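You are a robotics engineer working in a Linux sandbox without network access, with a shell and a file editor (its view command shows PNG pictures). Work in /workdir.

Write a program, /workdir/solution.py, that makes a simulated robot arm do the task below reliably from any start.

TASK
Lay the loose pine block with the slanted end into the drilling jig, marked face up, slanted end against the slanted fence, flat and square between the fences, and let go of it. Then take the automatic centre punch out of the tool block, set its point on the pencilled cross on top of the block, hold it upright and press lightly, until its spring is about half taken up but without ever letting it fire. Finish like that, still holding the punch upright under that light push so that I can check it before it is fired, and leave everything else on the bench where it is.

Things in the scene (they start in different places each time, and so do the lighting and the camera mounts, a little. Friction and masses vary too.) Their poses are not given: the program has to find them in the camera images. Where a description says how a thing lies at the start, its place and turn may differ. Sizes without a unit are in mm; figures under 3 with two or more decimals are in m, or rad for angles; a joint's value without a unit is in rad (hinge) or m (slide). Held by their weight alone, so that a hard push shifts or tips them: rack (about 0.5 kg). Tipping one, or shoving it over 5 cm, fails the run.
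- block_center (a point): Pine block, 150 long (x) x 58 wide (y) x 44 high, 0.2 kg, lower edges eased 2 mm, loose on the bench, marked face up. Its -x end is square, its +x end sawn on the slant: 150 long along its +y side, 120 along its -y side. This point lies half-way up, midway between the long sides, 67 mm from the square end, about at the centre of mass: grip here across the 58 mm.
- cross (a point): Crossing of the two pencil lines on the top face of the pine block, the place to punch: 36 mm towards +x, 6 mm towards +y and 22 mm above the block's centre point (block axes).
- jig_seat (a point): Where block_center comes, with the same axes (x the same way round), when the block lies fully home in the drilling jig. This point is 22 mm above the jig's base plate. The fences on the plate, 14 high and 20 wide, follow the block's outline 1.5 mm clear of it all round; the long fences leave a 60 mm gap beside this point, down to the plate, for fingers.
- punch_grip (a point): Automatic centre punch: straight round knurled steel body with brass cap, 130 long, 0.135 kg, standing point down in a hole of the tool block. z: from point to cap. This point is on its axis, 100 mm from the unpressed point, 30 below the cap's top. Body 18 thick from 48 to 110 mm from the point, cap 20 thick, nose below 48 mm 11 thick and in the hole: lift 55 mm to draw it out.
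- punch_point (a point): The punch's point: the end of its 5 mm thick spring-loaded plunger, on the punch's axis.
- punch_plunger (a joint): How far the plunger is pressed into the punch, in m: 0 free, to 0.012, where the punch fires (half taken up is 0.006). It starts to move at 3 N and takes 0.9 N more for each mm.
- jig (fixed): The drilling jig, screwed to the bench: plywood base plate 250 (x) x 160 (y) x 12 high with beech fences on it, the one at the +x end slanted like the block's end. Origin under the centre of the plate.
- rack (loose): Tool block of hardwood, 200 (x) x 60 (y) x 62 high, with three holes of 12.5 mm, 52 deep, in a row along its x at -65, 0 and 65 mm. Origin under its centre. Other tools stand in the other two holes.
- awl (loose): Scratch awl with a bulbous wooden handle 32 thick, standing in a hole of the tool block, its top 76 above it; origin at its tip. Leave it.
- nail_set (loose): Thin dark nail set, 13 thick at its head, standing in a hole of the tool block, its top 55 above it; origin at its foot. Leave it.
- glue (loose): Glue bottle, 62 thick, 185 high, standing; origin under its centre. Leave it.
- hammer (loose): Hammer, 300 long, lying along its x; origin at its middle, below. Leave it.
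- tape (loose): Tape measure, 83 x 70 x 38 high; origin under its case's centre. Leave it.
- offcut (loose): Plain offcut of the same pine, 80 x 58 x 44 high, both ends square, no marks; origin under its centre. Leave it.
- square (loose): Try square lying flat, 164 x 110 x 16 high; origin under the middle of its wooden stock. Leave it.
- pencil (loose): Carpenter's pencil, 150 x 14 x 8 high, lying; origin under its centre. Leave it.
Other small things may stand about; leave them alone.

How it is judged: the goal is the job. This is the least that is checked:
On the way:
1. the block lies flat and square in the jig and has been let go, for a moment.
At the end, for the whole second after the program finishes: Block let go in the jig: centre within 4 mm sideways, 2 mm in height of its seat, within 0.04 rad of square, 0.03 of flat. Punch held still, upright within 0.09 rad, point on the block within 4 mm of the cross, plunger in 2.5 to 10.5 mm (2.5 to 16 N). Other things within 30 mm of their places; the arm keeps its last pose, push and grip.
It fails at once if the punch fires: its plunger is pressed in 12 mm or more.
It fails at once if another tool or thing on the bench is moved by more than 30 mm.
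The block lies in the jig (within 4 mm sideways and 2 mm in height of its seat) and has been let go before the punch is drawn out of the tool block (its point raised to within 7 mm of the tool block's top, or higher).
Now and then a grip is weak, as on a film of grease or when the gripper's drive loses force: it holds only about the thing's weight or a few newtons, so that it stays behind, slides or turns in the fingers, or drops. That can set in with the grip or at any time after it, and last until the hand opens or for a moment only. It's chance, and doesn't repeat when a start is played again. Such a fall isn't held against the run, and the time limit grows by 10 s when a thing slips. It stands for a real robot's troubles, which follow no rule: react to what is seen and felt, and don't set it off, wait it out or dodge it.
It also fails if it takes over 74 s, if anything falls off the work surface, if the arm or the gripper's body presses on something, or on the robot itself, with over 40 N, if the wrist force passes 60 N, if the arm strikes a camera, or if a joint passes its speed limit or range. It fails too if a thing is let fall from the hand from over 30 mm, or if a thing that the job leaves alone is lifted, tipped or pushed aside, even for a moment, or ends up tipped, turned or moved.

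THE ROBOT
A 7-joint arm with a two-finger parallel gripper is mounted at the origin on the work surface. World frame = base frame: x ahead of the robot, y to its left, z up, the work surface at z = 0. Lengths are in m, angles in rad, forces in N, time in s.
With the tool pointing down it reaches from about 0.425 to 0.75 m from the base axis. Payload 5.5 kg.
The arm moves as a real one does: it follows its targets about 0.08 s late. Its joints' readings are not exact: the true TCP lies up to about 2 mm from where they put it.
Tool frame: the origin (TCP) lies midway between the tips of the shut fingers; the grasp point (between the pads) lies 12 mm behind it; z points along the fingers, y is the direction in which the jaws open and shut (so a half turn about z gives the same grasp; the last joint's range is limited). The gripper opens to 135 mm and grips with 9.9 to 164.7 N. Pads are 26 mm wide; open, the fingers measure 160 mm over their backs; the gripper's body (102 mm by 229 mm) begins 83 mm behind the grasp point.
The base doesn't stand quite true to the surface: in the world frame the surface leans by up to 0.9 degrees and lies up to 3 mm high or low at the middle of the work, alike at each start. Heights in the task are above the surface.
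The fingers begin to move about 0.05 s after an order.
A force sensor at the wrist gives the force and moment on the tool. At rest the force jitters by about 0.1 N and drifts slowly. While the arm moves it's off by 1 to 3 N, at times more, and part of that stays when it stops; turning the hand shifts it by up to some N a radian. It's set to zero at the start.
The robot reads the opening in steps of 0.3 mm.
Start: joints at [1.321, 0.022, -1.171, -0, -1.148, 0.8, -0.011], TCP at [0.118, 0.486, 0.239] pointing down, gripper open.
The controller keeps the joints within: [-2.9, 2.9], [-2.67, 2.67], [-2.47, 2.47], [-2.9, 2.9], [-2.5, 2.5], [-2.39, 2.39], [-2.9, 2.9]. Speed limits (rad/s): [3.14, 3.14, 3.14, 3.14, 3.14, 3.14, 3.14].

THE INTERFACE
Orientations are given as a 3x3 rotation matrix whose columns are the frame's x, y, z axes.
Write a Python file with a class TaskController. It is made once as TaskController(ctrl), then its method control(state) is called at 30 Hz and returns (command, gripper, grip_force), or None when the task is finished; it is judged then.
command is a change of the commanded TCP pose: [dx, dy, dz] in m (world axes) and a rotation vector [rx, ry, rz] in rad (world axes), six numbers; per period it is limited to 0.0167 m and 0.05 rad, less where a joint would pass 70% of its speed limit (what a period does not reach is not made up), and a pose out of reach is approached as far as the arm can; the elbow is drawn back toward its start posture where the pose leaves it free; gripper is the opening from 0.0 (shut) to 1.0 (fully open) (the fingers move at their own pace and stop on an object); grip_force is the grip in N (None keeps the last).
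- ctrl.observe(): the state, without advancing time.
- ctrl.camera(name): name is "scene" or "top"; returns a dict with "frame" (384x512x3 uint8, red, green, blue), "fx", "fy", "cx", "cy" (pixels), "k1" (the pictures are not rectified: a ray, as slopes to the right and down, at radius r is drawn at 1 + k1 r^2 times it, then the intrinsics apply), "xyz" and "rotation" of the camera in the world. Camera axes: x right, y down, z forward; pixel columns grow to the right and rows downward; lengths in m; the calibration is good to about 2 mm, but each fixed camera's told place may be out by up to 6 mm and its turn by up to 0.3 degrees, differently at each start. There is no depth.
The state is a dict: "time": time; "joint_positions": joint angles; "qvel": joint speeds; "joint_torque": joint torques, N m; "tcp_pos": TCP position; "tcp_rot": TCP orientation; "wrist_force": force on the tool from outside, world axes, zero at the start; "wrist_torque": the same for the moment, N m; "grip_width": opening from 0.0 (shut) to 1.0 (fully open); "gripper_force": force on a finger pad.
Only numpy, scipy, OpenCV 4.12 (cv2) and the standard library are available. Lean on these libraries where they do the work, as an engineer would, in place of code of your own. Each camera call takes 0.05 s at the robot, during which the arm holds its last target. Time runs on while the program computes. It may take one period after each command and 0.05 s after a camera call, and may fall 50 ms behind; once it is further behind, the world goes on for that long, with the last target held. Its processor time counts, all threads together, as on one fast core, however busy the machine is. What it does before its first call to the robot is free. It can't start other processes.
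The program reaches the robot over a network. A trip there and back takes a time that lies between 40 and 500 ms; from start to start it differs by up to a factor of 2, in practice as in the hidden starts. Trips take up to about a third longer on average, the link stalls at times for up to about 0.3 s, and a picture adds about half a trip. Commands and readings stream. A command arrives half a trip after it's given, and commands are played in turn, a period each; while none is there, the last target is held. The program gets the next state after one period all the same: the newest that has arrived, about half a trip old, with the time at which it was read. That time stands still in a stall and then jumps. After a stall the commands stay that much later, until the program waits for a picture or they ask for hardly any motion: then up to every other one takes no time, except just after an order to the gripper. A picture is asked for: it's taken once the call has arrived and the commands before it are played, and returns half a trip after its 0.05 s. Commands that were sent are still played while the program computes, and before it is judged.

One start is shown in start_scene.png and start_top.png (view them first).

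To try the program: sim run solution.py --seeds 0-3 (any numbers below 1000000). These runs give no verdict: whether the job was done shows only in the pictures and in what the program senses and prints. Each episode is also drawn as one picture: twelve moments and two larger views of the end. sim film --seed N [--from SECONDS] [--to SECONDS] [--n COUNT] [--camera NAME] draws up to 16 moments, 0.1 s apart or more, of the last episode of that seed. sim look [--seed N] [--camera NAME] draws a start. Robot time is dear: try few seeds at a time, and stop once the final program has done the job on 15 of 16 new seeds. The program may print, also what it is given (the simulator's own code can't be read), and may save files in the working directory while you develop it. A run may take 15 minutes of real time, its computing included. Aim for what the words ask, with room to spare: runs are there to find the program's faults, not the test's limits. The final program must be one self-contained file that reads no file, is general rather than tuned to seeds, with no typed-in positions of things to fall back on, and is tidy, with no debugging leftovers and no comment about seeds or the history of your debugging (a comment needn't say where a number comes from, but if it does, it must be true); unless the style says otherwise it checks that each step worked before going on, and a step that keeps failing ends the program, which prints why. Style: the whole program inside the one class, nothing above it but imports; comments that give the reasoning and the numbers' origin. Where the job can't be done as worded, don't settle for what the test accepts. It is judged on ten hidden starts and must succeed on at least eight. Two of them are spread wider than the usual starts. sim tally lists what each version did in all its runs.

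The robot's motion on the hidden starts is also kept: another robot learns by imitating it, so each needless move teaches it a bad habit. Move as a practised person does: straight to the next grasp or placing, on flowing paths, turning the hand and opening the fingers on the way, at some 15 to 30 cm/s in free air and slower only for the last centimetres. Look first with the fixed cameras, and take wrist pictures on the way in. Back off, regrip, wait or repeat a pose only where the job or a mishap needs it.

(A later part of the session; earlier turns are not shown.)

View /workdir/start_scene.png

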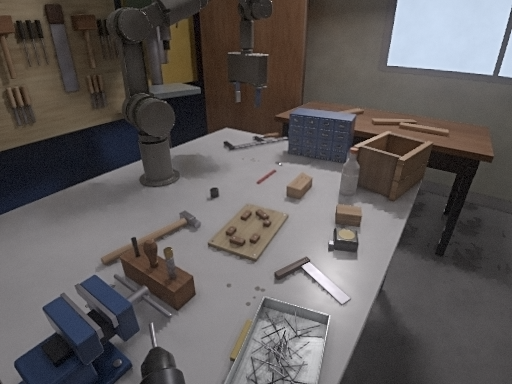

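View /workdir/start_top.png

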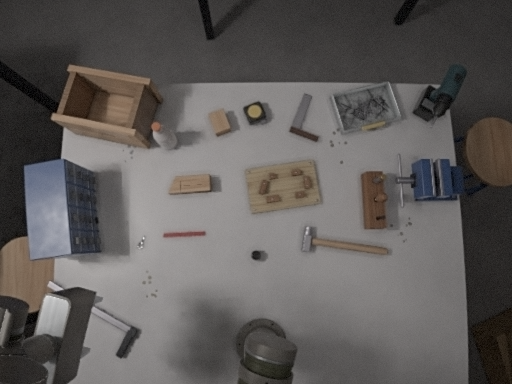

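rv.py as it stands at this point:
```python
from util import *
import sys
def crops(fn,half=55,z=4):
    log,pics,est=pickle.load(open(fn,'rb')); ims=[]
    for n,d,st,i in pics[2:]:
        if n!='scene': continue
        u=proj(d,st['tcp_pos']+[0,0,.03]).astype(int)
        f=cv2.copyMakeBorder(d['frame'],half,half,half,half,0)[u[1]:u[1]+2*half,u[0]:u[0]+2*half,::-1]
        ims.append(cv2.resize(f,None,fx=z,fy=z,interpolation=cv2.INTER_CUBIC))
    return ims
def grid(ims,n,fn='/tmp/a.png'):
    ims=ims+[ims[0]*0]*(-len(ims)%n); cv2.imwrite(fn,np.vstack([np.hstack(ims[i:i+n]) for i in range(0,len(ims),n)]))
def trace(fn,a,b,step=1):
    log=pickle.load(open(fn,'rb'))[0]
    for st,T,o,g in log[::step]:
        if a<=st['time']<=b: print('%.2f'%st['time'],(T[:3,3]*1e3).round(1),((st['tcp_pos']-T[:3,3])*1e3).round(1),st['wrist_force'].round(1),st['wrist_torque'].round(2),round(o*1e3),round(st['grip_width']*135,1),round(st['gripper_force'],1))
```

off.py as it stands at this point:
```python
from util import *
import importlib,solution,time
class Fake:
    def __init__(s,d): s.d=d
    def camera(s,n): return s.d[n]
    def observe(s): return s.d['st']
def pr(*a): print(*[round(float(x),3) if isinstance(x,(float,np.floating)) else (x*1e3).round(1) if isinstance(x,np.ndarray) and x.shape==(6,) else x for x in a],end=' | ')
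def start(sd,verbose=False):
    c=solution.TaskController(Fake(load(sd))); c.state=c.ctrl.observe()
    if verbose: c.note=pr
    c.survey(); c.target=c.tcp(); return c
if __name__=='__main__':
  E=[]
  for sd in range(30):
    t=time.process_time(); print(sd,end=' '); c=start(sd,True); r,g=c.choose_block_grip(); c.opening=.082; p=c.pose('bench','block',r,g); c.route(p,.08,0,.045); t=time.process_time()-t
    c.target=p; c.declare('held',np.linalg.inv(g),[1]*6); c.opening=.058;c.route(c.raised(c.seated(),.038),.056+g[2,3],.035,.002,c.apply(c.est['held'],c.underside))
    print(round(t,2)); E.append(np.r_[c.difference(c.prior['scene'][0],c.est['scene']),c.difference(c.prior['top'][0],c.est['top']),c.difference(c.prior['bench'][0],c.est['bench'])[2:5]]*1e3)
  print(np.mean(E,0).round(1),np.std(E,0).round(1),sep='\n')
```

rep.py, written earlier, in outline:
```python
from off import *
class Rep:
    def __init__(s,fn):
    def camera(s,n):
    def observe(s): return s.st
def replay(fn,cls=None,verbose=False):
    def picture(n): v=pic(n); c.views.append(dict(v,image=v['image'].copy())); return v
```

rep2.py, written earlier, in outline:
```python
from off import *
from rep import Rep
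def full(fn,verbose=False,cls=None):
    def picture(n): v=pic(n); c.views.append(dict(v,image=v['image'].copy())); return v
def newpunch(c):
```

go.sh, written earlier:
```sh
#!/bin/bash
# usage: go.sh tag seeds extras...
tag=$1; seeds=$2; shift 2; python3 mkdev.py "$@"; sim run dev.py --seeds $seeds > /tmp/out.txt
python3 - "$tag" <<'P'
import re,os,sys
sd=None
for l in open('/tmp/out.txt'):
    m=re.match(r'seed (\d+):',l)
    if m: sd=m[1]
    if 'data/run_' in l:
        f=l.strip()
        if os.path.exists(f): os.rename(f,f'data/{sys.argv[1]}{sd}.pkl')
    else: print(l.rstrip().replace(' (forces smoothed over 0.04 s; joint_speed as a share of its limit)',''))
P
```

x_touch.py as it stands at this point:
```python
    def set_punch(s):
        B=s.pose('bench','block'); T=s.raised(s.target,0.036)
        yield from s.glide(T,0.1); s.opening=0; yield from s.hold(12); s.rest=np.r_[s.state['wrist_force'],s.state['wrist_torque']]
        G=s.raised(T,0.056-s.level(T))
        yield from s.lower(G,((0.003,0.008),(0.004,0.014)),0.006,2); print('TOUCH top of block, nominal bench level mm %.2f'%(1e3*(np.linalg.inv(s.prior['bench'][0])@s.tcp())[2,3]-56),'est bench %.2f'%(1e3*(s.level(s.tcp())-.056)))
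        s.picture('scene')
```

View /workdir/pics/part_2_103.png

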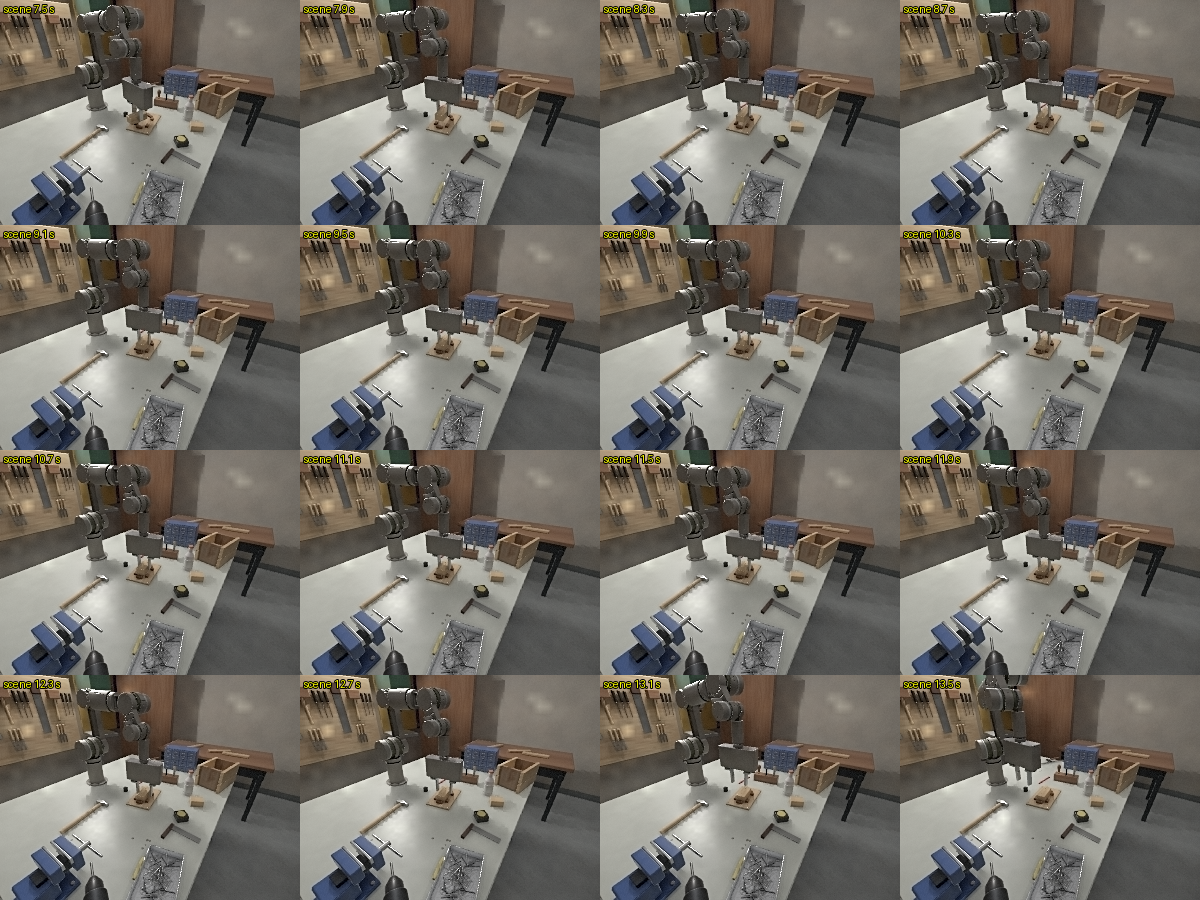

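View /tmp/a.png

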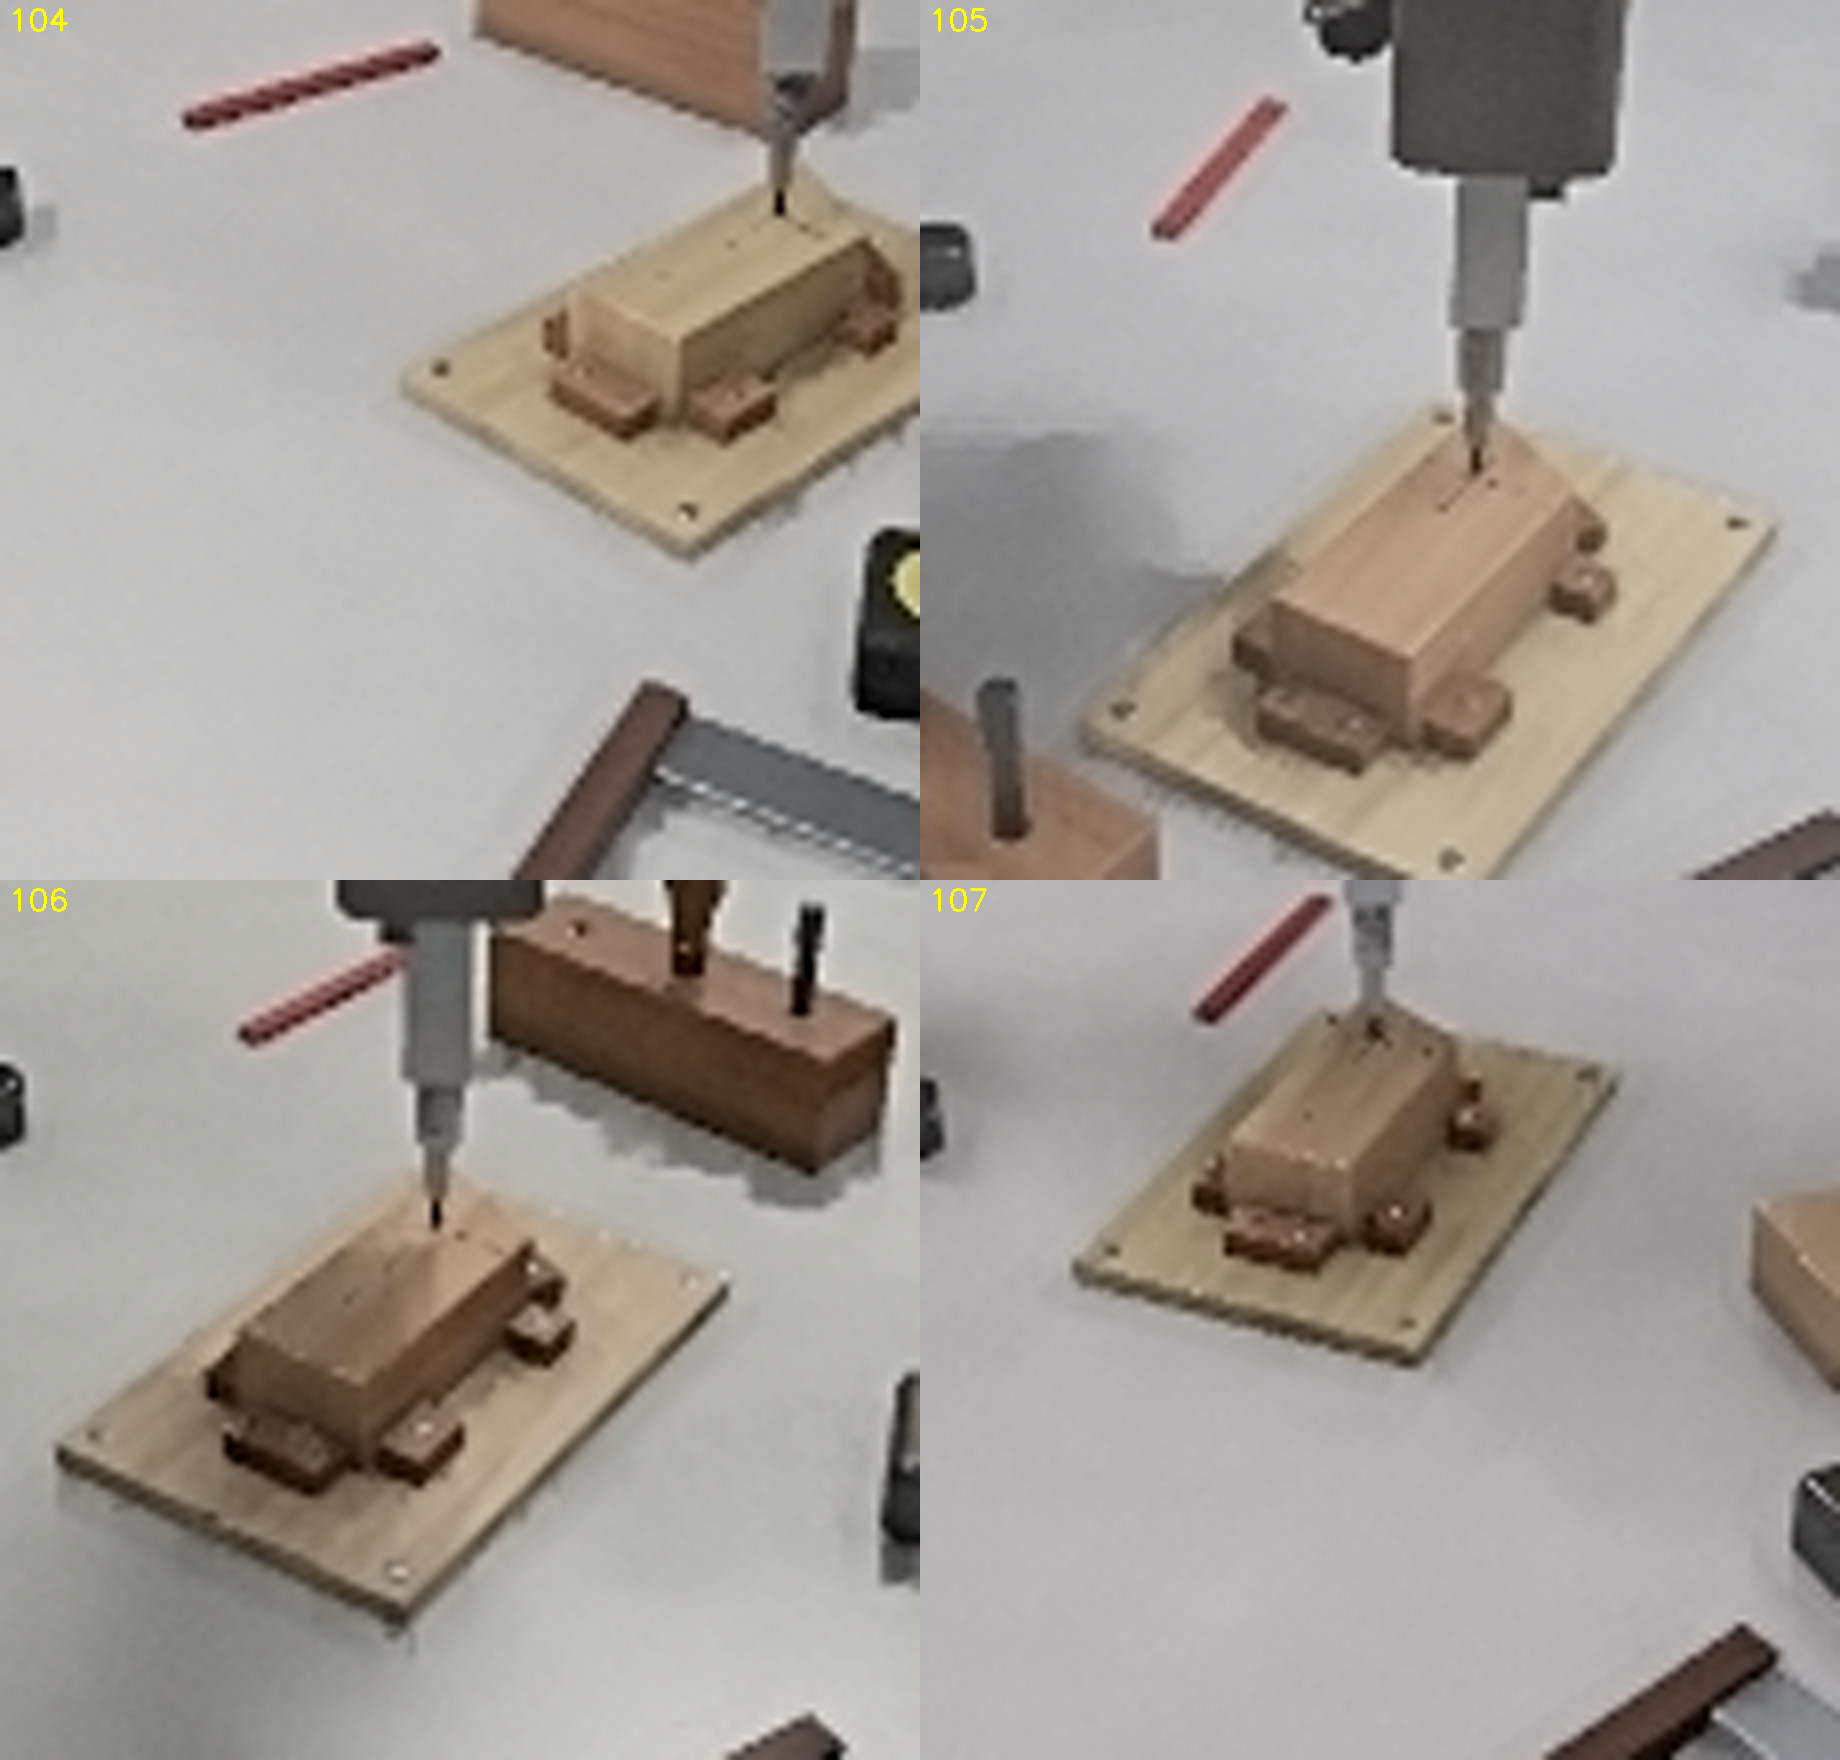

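```bash
cd /workdir && python3 - <<'E'
p=open('x_probe.py').read()
p+='''
    def set_punch(s):
        yield from ()
_l=TaskController.lower
def lower(s,goal,pace,beyond,limit,thickness=None,give=False):
    r=yield from _l(s,goal,pace,beyond,limit,thickness,give)
    if give and thickness and s.level(s.tcp())-s.level(goal)<0.008:
        yield from s.after_touch(s.seating('hand %d'%s.looks),s.rest[:3].copy()); raise s.GiveUp('probed')
    return r
TaskController.lower=lower
'''
open('x_probe2.py','w').write(p)
E
./go.sh g 103,107 x_slip.py x_probe2.py
```

```text
seed 103: ran (20.92 s, 0.61 s of it while the program computed)
  peaks: {'wrist_N': 21.77, 'joint_speed': 0.33}
  printed:
    0.25 grip 0 0.016
    5.12 closed 0.0578 29.9779
    8.51 carried [ 2.25  0.1  -0.33 -0.9  -0.29  1.17] [-0.04  0.    0.48 -0.   -5.24  0.  ]
    10.77 lower True 0.0002 [-0.29 -0.15 -1.04  0.05 -0.91 -0.95] [-1.35  2.3   7.02] 2.3s
    10.94 peak [-3.23  4.44 16.77]
    TRUTH seat minus estimate (block axes) x 0.65 y -0.19, play x 3.27 y 3.07
    19.48 lower True 0.0 [-1.37 -0.4  -1.04  0.5  -2.97 -1.66] [-1.16 -0.33  9.65] 1.6s
    Stopped: probed
seed 107: ran (20.86 s, 0.67 s of it while the program computed)
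  peaks: {'wrist_N': 14.26, 'joint_speed': 0.38}
  printed:
    0.27 grip 0 0.016
    3.32 closed 0.0578 29.9915
    Block: the grip is weak; setting it down to grip again
    3.94 lower False 0.0 [-0.43 -0.31 -0.87  0.33 -1.65  0.09] [-0.6   0.2   0.21] 0.0s
    4.65 closed 0.0578 29.6186
    8.57 carried [-6.3  -0.05 -0.06 -0.39 -8.32 -0.1 ] [ -0.08   0.    -1.22  -0.   -12.55   0.  ]
    11.01 lower True 0.0 [-0.08  0.13 -0.15  0.03 -1.91 -1.08] [-0.17 -0.58  3.61] 2.4s
    11.18 peak [-0.69 -1.86  7.56]
    TRUTH seat minus estimate (block axes) x 0.58 y -0.26, play x 3.39 y 2.69
    19.47 lower True 0.0 [ 0.81  0.18  0.2  -0.1  -0.01  0.77] [ 0.27 -0.71  3.29] 1.4s
    Stopped: probed
seed 103 drawn, picture: /workdir/pics/film_72_103.png
seed 107 drawn, picture: /workdir/pics/film_72_107.png
2 run
```

```bash
cd /workdir && python3 -c "
from rv import *
trace('data/g107.pkl',3.2,4.8,2)"; cat > t14.py <<'E'
from off import *
from rep import Rep
import sys,copy
def aim(fn,noise=0,seed=0,cls=None):
    r=Rep(fn); rng=np.random.default_rng(seed)
    if noise:
        r.pics=[(n,dict(d,frame=np.clip(d['frame']+noise*rng.normal(size=d['frame'].shape[:2]+(1,))+cv2.GaussianBlur(rng.normal(size=d['frame'].shape),None,1.5)*noise*2,0,255).astype(np.uint8)),st,i) for n,d,st,i in r.pics]
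    c=(cls or solution.TaskController)(r); c.state=r.log[0][0]; c.survey(); B=c.pose('bench','block')
    if len(r.pics)==5: r.i+=1
    st=r.pics[r.i][2]; flip=0 if st['tcp_rot'][:,0]@B[:3,0]>0 else np.pi
    grip=c.frame((0,0,.016),(0,0,flip))@c.down
    c.declare("held", np.linalg.inv(grip), [0.01, 0.0002, 0.005, 0.003, 0.02, 0.003]); c.declare("slip", np.eye(4), [0] * 6)
    c.see_block_gripped(np.eye(4)); e=c.see_block_carried()
    return c.difference(c.seat(),c.pose(r.est['truth'],e,'held','slip'))*1e3
if __name__=='__main__':
    f=load(0)['scene']['frame'].astype(float)[200:215,150:175]; print('noise',(f[1:]-f[:-1]).std((0,1))/1.41)
    for sd in (103,107,5,9,10,11,13,14,15,17):
        E=np.array([aim(f'data/g{sd}.pkl',1.5*(k>0),k)[[0,1,5]] for k in range(9)])
        print(sd,'clean',E[0].round(1),'x',E[1:,0].round(1),'y sd %.2f yaw sd %.1f'%(E[1:,1].std(),E[1:,2].std()))
E
python3 t14.py
```

```text
3.78 [485.9 375.2  15.1] [0.1 0.5 0.7] [0.5 1.1 0.3] [ 0.12  0.08 -0.05] 0 57.8 8.9
3.85 [485.9 375.2  15.1] [0.1 0.5 0.7] [0.3 1.2 0.5] [ 0.12  0.08 -0.05] 0 57.8 8.9
3.92 [485.9 375.2  15.2] [0.1 0.5 0.7] [0.3 1.  0.5] [ 0.11  0.09 -0.05] 0 57.8 8.9
3.98 [485.9 375.2  15.2] [0.1 0.5 0.4] [-0.9  0.2  0.5] [-0.13  0.2  -0.07] 82 57.8 8.9
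4.03 [485.9 375.2  15.2] [0.3 0.6 0.1] [-0.   0.6  0.9] [-0.07  0.12 -0.06] 82 57.8 8.9
4.11 [485.9 375.2  15.2] [0.3 0.6 0. ] [0.6 0.8 0.1] [-0.    0.03 -0.06] 82 59.4 0.0
4.18 [485.9 375.2  15.1] [0.3 0.6 0. ] [0.6 0.6 0. ] [ 0.01  0.02 -0.05] 82 70.3 0.0
4.25 [485.9 375.1  15. ] [0.3 0.6 0.2] [0.6 0.8 0.2] [ 0.    0.03 -0.05] 82 79.1 0.0
4.30 [485.9 375.1  14.9] [0.3 0.7 0.2] [0.5 0.8 0.3] [ 0.01  0.02 -0.05] 82 81.0 0.0
4.38 [485.9 375.1  14.9] [0.2 0.6 0.2] [0.5 0.7 0.2] [ 0.01  0.01 -0.04] 0 81.9 0.0
4.44 [485.9 375.1  14.9] [0.3 0.6 0.2] [0.5 0.6 0.2] [ 0.    0.   -0.05] 0 81.9 0.0
4.51 [485.9 375.1  14.9] [0.3 0.6 0.2] [0.7 0.7 0.1] [ 0.02  0.01 -0.05] 0 80.7 0.0
4.58 [485.9 375.1  14.9] [0.4 0.5 0.2] [ 0.7  0.9 -0.3] [ 0.03  0.03 -0.05] 0 71.0 0.0
4.65 [485.9 375.2  15. ] [0.7 0.1 0.2] [ 0.6  0.2 -0.2] [ 0.02 -0.04 -0.06] 0 57.8 29.6
noise [7.1778 7.2037 7.2866]
103 clean [ 0.6 -0.2  0. ] x [0.8 1.  1.6 1.2 1.1 1.1 0.6 1.3] y sd 0.16 yaw sd 1.1
107 clean [ 3.7  0.3 -0.8] x [4.  3.4 3.9 2.3 2.4 3.2 2.8 3.5] y sd 0.21 yaw sd 1.2
5 clean [ 2.2 -0.7  1.5] x [2.3 2.  2.3 1.3 2.2 2.3 2.4 2.4] y sd 0.31 yaw sd 1.0
Block: it has moved in the fingers; allowing for that
Block: it has moved in the fingers; allowing for that
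Block: it has moved in the fingers; allowing for that
Block: it has moved in the fingers; allowing for that
Block: it has moved in the fingers; allowing for that
Block: it has moved in the fingers; allowing for that
Block: it has moved in the fingers; allowing for that
9 clean [-114.1   -0.9    0.4] x [-111.6 -118.7  -96.7 -115.2  -97.8 -112.9 -118.1 -114.7] y sd 0.46 yaw sd 1.6
Block: it has moved in the fingers; allowing for that
Block: it has moved in the fingers; allowing for that
Block: it has moved in the fingers; allowing for that
Block: it has moved in the fingers; allowing for that
Block: it has moved in the fingers; allowing for that
Block: it has moved in the fingers; allowing for that
Block: it has moved in the fingers; allowing for that
Block: it has moved in the fingers; allowing for that
Block: it has moved in the fingers; allowing for that
10 clean [289.5   5.7   4.5] x [289.  292.9 295.8 291.1 286.3 294.9 289.1 296.9] y sd 1.12 yaw sd 2.0
Block: it has moved in the fingers; allowing for that
Block: it has moved in the fingers; allowing for that
Block: it has moved in the fingers; allowing for that
Block: it has moved in the fingers; allowing for that
Block: it has moved in the fingers; allowing for that
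Block: it has moved in the fingers; allowing for that
Block: it has moved in the fingers; allowing for that
Block: it has moved in the fingers; allowing for that
Block: it has moved in the fingers; allowing for that
11 clean [ -512.8   -23.6 -3069.9] x [-551.4 -535.8 -508.6 -512.8 -511.9 -512.1 -548.5 -512.7] y sd 0.59 yaw sd 16.4
Block: it has moved in the fingers; allowing for that
Block: it has moved in the fingers; allowing for that
Block: it has moved in the fingers; allowing for that
Block: it has moved in the fingers; allowing for that
Block: it has moved in the fingers; allowing for that
Block: it has moved in the fingers; allowing for that
Block: it has moved in the fingers; allowing for that
Block: it has moved in the fingers; allowing for that
Block: it has moved in the fingers; allowing for that
13 clean [-184.     1.     0.4] x [-183.8 -185.4 -179.7 -178.  -183.1 -189.4 -190.2 -178.8] y sd 0.26 yaw sd 1.4
Block: it has moved in the fingers; allowing for that
Block: it has moved in the fingers; allowing for that
Block: it has moved in the fingers; allowing for that
Block: it has moved in the fingers; allowing for that
Block: it has moved in the fingers; allowing for that
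Block: it has moved in the fingers; allowing for that
Block: it has moved in the fingers; allowing for that
Block: it has moved in the fingers; allowing for that
Block: it has moved in the fingers; allowing for that
14 clean [-488.4    0.7   -5.9] x [-487.7 -487.8 -494.  -486.4 -487.2 -483.8 -488.4 -488.1] y sd 1.44 yaw sd 2.7
Block: it has moved in the fingers; allowing for that
Block: it has moved in the fingers; allowing for that
Block: it has moved in the fingers; allowing for that
Block: it has moved in the fingers; allowing for that
Block: it has moved in the fingers; allowing for that
Block: it has moved in the fingers; allowing for that
Block: it has moved in the fingers; allowing for that
Block: it has moved in the fingers; allowing for that
Block: it has moved in the fingers; allowing for that
15 clean [-247.5    1.6   -5.1] x [-266.9 -246.7 -246.7 -247.3 -250.7 -246.3 -266.3 -266.3] y sd 0.47 yaw sd 1.1
Block: it has moved in the fingers; allowing for that
Block: it has moved in the fingers; allowing for that
Block: it has moved in the fingers; allowing for that
Block: it has moved in the fingers; allowing for that
Block: it has moved in the fingers; allowing for that
Block: it has moved in the fingers; allowing for that
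17 clean [ -226.4    -3.7 -3128.5] x [-243.3 -243.9 -233.4 -254.3 -225.7 -240.6 -241.3 -225.6] y sd 0.58 yaw sd 2715.1
```

```bash
cd /workdir && cat > t15.py <<'E'
from off import *
from rep import Rep
from rep2 import overlay
from rv import grid
import sys
def aim(fn,use=None,cls=None,ims=None,verbose=False):
    r=Rep(fn); use=use or ([2,4] if '107' in fn else [2,3])
    r.pics=[r.pics[i] for i in [0,1]+use]
    c=(cls or solution.TaskController)(r); c.state=r.log[0][0]; V=[]; pic=c.picture
    def picture(n): v=pic(n); V.append(v); return v
    c.picture=picture
    c.survey(); B=c.pose('bench','block')
    st=r.pics[r.i][2]; flip=0 if st['tcp_rot'][:,0]@B[:3,0]>0 else np.pi
    grip=c.frame((0,0,.016),(0,0,flip))@c.down; S0=c.seat()
    def show(tag):
        if verbose: print(tag,'cam',(c.difference(c.prior['scene'][0],c.est['scene'])*1e3).round(1),'top',(c.difference(c.prior['top'][0],c.est['top'])*1e3).round(1),'seat',(c.difference(S0,c.seat())*1e3).round(1)[:3],'held',(c.difference(c.prior['held'][0],c.est['held'])*1e3).round(1)[[0,2,4]] if 'held' in c.est else '','hand',(c.difference(np.eye(4),c.est['hand %d'%c.looks])*1e3).round(1))
    show('s')
    for k in use[:-1]:
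        c.declare("held", np.linalg.inv(grip), [0.01, 0.0002, 0.005, 0.003, 0.02, 0.003]); c.declare("slip", np.eye(4), [0] * 6)
        c.see_block_gripped(np.eye(4)); show('g')
        h='hand %d'%c.looks
        if ims is not None: ims.append(overlay(c,V[-1],[k for k in c.sightings if h in k],c.tcp()[:3,3]+[0,0,.1],50,8))
    e=c.see_block_carried(); show('c')
    if ims is not None: ims.append(overlay(c,V[-1],[k for k in c.sightings if e in k],c.tcp()[:3,3]+[0,0,.08],66,6)[:800,:800] if 0 else cv2.resize(overlay(c,V[-1],[k for k in c.sightings if e in k],c.tcp()[:3,3]+[0,0,.08],66,6),(800,800)))
    c.err=c.difference(c.seat(),c.pose(r.est['truth'],e,'held','slip'))*1e3
    return c
if __name__=='__main__':
    ims=[]
    for use in ([2,4],[3,4],[2,3,4]): print(use,aim('data/g107.pkl',use,ims=ims,verbose=True).err[:3])
    grid(ims[:4],2)
    for sd in (103,5,9,10,11,13,14,15,17): print(sd,aim(f'data/g{sd}.pkl').err.round(1)[[0,1,2,5]])
E
python3 t15.py
```

View /tmp/a.png

```text
s cam [-2.6 -3.8 -1.4  0.4 -1.   1.7] top [-0.8 -0.2  1.7 -0.2 -1.3 -1. ] seat [-0. -0. -0.] held  hand [-0.  -0.1  0.1 -0.4  0.3 -0.9]
g cam [-2.4 -5.5  0.5  0.4 -0.2 -0.8] top [-1.9 -0.   1.  -0.5 -2.7 -1.7] seat [3.  0.2 0.1] held [-3.1 -0.3 -8.1] hand [ 0.2  0.2  0.4 -0.7 -0.4 -0.1]
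c cam [-1.9 -5.2  0.9  0.9 -0.1 -2.2] top [-2.2 -0.1  0.3 -0.3 -3.2 -2.7] seat [ 3.9 -0.1 -0.1] held [-4.5 -0.7 -2.6] hand [-0.  -0.2 -0.1  0.9 -0.7  0.3]
[2, 4] [ 3.2744  0.1951 -0.1752]
s cam [-2.6 -3.8 -1.4  0.4 -1.   1.7] top [-0.8 -0.2  1.7 -0.2 -1.3 -1. ] seat [-0. -0. -0.] held  hand [-0.  -0.1  0.1 -0.4  0.3 -0.9]
g cam [-2.1 -5.4 -0.1  0.2 -0.3 -0.9] top [-1.8 -0.2  0.8 -0.3 -2.6 -1.8] seat [ 2.7 -0.2  0.1] held [-3.3  0.3 -5. ] hand [ 0.2  0.2  0.4 -0.7 -0.4  0.1]
c cam [-2.  -5.2  0.2  0.6  0.1 -2.2] top [-2.  -0.2  0.2 -0.1 -3.  -2.5] seat [ 3.4 -0.4 -0. ] held [-4.6 -0.   1.8] hand [-0.  -0.1 -0.   0.9 -0.7  0.3]
[3, 4] [3.7144 0.306  0.1394]
s cam [-2.6 -3.8 -1.4  0.4 -1.   1.7] top [-0.8 -0.2  1.7 -0.2 -1.3 -1. ] seat [-0. -0. -0.] held  hand [-0.  -0.1  0.1 -0.4  0.3 -0.9]
g cam [-2.4 -5.5  0.5  0.4 -0.2 -0.8] top [-1.9 -0.   1.  -0.5 -2.7 -1.7] seat [3.  0.2 0.1] held [-3.1 -0.3 -8.1] hand [ 0.2  0.2  0.4 -0.7 -0.4 -0.1]
g cam [-2.3 -6.4  2.1  0.4  0.2 -2.1] top [-2.6  0.2  0.5 -0.7 -3.6 -2.2] seat [4.8 0.4 0.1] held [-5.8  0.4 -5. ] hand [ 0.2  0.3  0.4 -0.8 -0.4  0. ]
c cam [-2.2 -6.1  1.6  0.5  0.3 -2.7] top [-2.5  0.1  0.  -0.5 -3.7 -2.6] seat [ 4.9  0.2 -0. ] held [-6.3 -0.1 -8.3] hand [-0.  -0.1 -0.1  0.8  0.1  0. ]
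[2, 3, 4] [ 0.5754 -0.2597 -0.2153]
103 [ 0.6 -0.2  1.   0. ]
5 [ 2.2 -0.7  5.9  1.5]
9 [1.3 0.4 0.  1.3]
10 [-0.1 -1.1  0.3  1. ]
11 [-0.8 -0.2  1.2  3.7]
13 [ 1.9 -0.2  2.6  0.2]
14 [-0.8 -0.8  1.   0.1]
15 [ 1.2 -0.1 -0.3  0.1]
17 [-1.5 -0.6  2.8  1.2]
```

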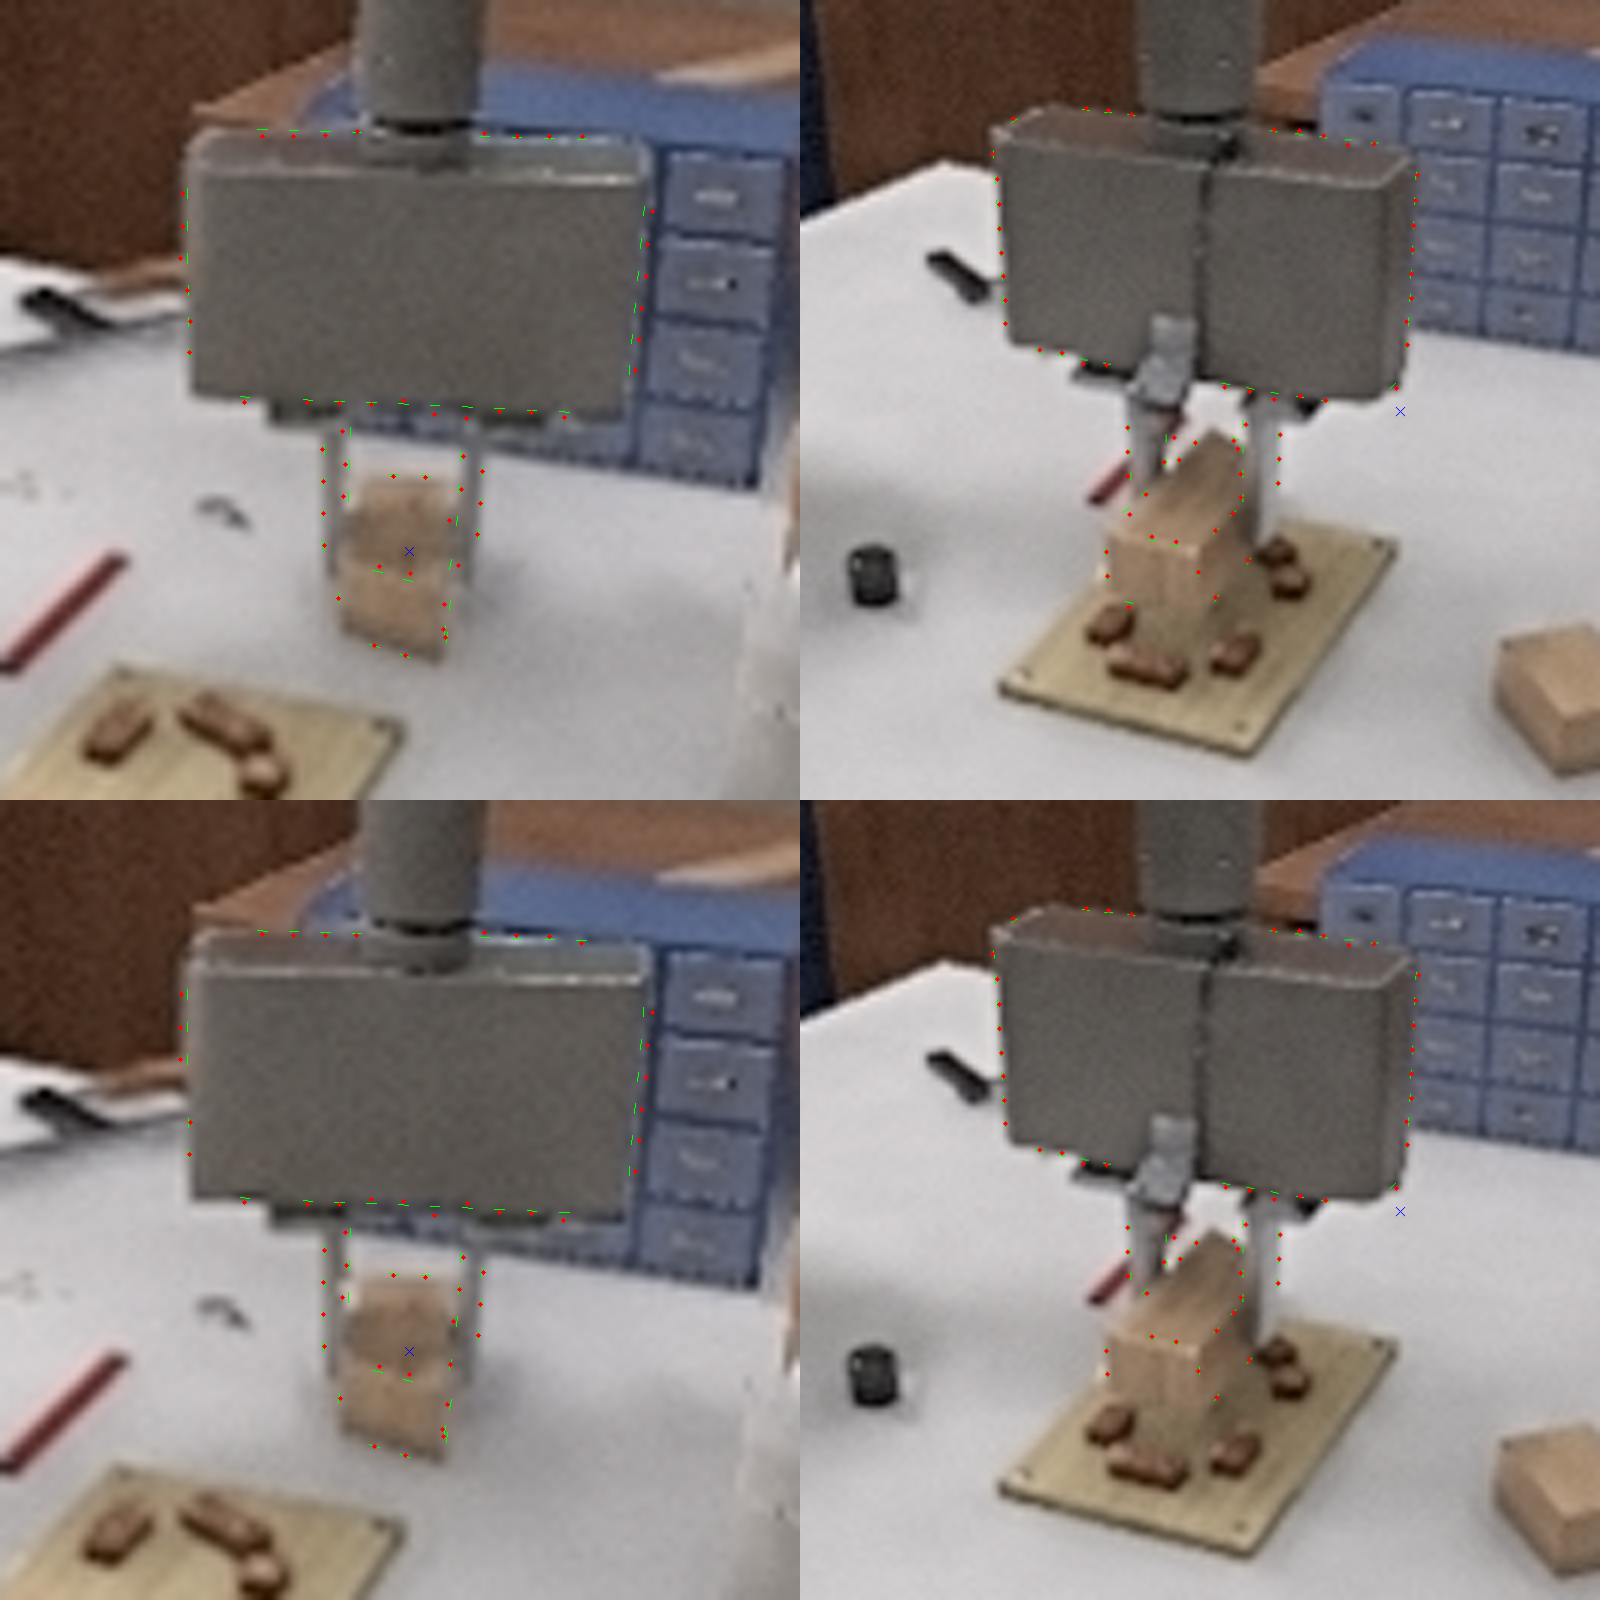

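```bash
cd /workdir && cat > t16.py <<'E'
from t15 import *
import t15,multiprocessing as mp,io,contextlib,os
if not os.path.exists('data/g29.pkl'):
    log,pics,est=pickle.load(open('data/i29.pkl','rb'))
    st=[l[0] for l in log if l[0]['time']>10.7][0]; T=np.eye(4); T[:3,:3]=st['tcp_rot']; T[:3,3]=st['tcp_pos']+[.0005,0,0]; est['truth']=T
    pickle.dump((log[:3],pics[:4],est),open('data/g29.pkl','wb'))
SD=(103,107,29,5,9,10,11,13,14,15,17)
def make(ct=.003,cr=.003,ht=.0006,hr=.002,h1=1,w=1,bz=.0003,wb=1,dz=0,sz=.002,top=1,hz=None):
    class C(solution.TaskController):
        def declare(s,n,T,sp):
            if n in('top','scene'): sp=np.array([ct]*3+[cr]*3)*(top if n=='top' else 1)
            if n.startswith('hand'): sp=np.array([ht,ht,hz or ht]+[hr]*3)*(h1 if n=='hand 1' else 1)
            if n=='bench': sp=[0,0,bz,.0005,.0005,0]
            if n=='slip' and sp[2]==.002: sp=[.0005,0,sz,0,5*sz,0]
            super().declare(n,T,sp)
        def sight(s,view,chain,*a,**k):
            super().sight(view,chain,*a,**k); key=(view['camera'],*(l for l in chain if isinstance(l,str)))
            if key in s.sightings:
                if key[-1].startswith('hand'): s.sightings[key]['weight']*=w
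                if 'held' in key: s.sightings[key]['weight']*=wb
        def hand_shape(s):
            a,b=super().hand_shape()
            if dz:
                p=a[0]; p=dict(p,starts=p['starts']+[0,0,dz],ends=p['ends']+[0,0,dz],offsets=p['offsets']+p['normals'][:,2]*dz); a=[p]+a[1:]
            return a,b
    return C
def ev(kw):
    with contextlib.redirect_stdout(io.StringIO()): E=np.array([aim(f'data/g{sd}.pkl',cls=make(**kw)).err for sd in SD])
    return '%-42s rms %.2f %.2f  x %s y %s'%(kw,*np.sqrt((E[:,:2]**2).mean(0)),E[:,0].round(1),E[:,1].round(1))
if __name__=='__main__':
    K=eval(sys.argv[1])
    with mp.Pool(os.cpu_count()) as p: print(*p.map(ev,K),sep='\n')
E
nproc; OMP_NUM_THREADS=1 OPENBLAS_NUM_THREADS=1 python3 t16.py "[{},dict(ct=.005),dict(cr=.005),dict(ct=.006,cr=.006),dict(top=2),dict(ht=.0003),dict(ht=.0012),dict(hz=.0002),dict(hr=.0007),dict(h1=3),dict(w=2),dict(w=4),dict(w=.5),dict(wb=3),dict(wb=.3),dict(bz=.00005),dict(bz=.001),dict(dz=.0005),dict(dz=-.0005),dict(sz=.0005)]"
```

```text
4
{}                                         rms 1.80 1.07  x [ 0.6  3.3  3.1  2.2  1.3 -0.1 -0.8  1.9 -0.8  1.2 -1.5] y [-0.2  0.2  3.1 -0.7  0.4 -1.1 -0.2 -0.2 -0.8 -0.1 -0.6]
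{'ct': 0.005}                              rms 1.52 1.04  x [ 1.3  0.7  2.9  2.2  1.5 -0.3 -0.6  2.  -0.7  1.2 -1.1] y [-0.2 -0.4  2.9 -0.6  0.3 -1.  -0.  -0.3 -0.8 -0.2 -0.8]
{'cr': 0.005}                              rms 1.61 1.20  x [ 0.8  1.5  3.2  2.2  1.4 -0.1 -0.8  1.8 -0.7  1.3 -1.6] y [-0.2  0.   3.5 -0.6  0.4 -1.2  0.1 -0.2 -0.8 -0.1 -0.8]
{'ct': 0.006, 'cr': 0.006}                 rms 1.56 1.17  x [ 1.4  0.5  3.1  2.2  1.6 -0.4 -0.5  2.  -0.4  1.4 -1.1] y [-0.2 -0.4  3.3 -0.6  0.3 -1.3  0.4 -0.3 -0.8 -0.1 -0.9]
{'top': 2}                                 rms 1.54 1.16  x [ 1.2  1.1  3.1  2.2  1.4 -0.6 -0.4  1.8 -0.6  1.2 -1. ] y [-0.2 -0.1  3.4 -0.7  0.3 -1.2  0.3 -0.4 -0.8 -0.1 -0.7]
{'ht': 0.0003}                             rms 1.59 1.10  x [ 0.5  1.6  3.1  2.3  1.2 -0.2 -0.8  1.9 -0.5  1.2 -1.7] y [-0.2 -0.1  3.2 -0.7  0.3 -1.  -0.3 -0.2 -0.9 -0.2 -0.7]
{'ht': 0.0012}                             rms 1.81 1.13  x [ 0.8  3.4  3.   2.   1.4 -0.2 -1.1  1.7 -1.5  1.2 -1.3] y [-0.3  0.3  3.  -0.8  0.4 -1.4 -0.5 -0.4 -1.  -0.2 -0.8]
{'hz': 0.0002}                             rms 1.67 1.09  x [ 0.9  1.7  3.1  2.3  1.7  0.  -0.5  2.2 -0.6  1.3 -1.2] y [-0.1  0.   3.3 -0.6  0.5 -0.9  0.1 -0.  -0.8 -0.  -0.4]
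{'hr': 0.0007}                             rms 1.80 1.08  x [ 0.7  3.1  3.   2.3  1.4 -0.1 -0.9  1.9 -0.8  1.2 -1.7] y [-0.3  0.1  3.  -0.7  0.3 -1.1 -0.3 -0.2 -0.9 -0.1 -0.9]
{'h1': 3}                                  rms 1.76 1.08  x [ 0.6  3.3  3.   2.2  1.4 -0.2 -0.8  1.8 -0.9  1.3 -0.8] y [-0.1  0.2  3.1 -0.6  0.4 -1.2 -0.2 -0.4 -0.9 -0.1 -0.1]
{'w': 2}                                   rms 1.40 0.93  x [ 1.   1.1  2.5  2.1  1.4 -0.2 -0.6  1.7 -0.6  1.2 -1.3] y [-0.3 -0.1  2.6 -0.7  0.4 -1.2 -0.  -0.4 -0.7 -0.1 -0.5]
{'w': 4}                                   rms 1.26 0.87  x [ 1.   1.   2.3  2.   1.3 -0.3 -0.4  1.2 -0.4  1.1 -1.2] y [-0.4  0.1  2.1 -0.8  0.3 -1.4  0.3 -0.7 -0.5 -0.  -0.5]
{'w': 0.5}                                 rms 2.03 1.07  x [ 0.7  4.6  3.1  2.2  1.2 -0.2 -1.   1.8 -1.1  1.1 -1.2] y [-0.1  0.5  3.  -0.6  0.4 -1.1 -0.3 -0.3 -0.9 -0.2 -0.4]
{'wb': 3}                                  rms 1.50 1.06  x [ 1.   1.4  2.9  2.   1.2 -0.3 -0.2  1.7 -1.4  1.2 -1.2] y [-0.1  0.1  3.1 -0.6  0.5 -1.   0.  -0.3 -0.6 -0.3 -0.6]
{'wb': 0.3}                                rms 2.10 1.08  x [ 0.5  4.3  3.1  2.5  1.6 -0.  -1.1  2.4 -0.4  1.1 -1.8] y [-0.4  0.2  3.1 -0.7  0.3 -1.1 -0.2  0.  -0.8  0.1 -0.7]
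{'bz': 5e-05}                              rms 1.74 1.07  x [ 0.8  2.8  3.1  2.3  1.3 -0.1 -0.7  2.  -0.6  1.3 -1.4] y [-0.2  0.1  3.2 -0.6  0.4 -1.  -0.1 -0.2 -0.8 -0.1 -0.6]
{'bz': 0.001}                              rms 1.84 1.13  x [-0.   3.7  2.8  1.8  1.3 -0.2 -1.2  1.7 -1.8  0.8 -1.7] y [-0.4  0.2  2.9 -0.9  0.3 -1.2 -0.6 -0.4 -1.2 -0.5 -0.9]
{'dz': 0.0005}                             rms 2.07 1.11  x [ 1.4  4.2  3.3  2.5  1.4 -0.  -0.5  2.1 -0.4  1.4 -1.3] y [ 0.   0.5  3.4 -0.4  0.6 -0.9  0.2 -0.1 -0.7  0.1 -0.4]
{'dz': -0.0005}                            rms 1.42 1.01  x [ 0.1  1.1  2.5  1.9  1.3 -0.3 -1.   1.7 -1.2  1.  -1.7] y [-0.4 -0.2  2.5 -0.9  0.2 -1.2 -0.5 -0.4 -1.  -0.3 -1. ]
{'sz': 0.0005}                             rms 1.67 0.99  x [ 0.9  2.4  2.8  2.3  1.1 -0.1 -1.1  2.  -1.3  1.1 -1.2] y [-0.1 -0.   2.8 -0.6  0.3 -1.1 -0.4 -0.2 -1.1 -0.2 -0.4]
```

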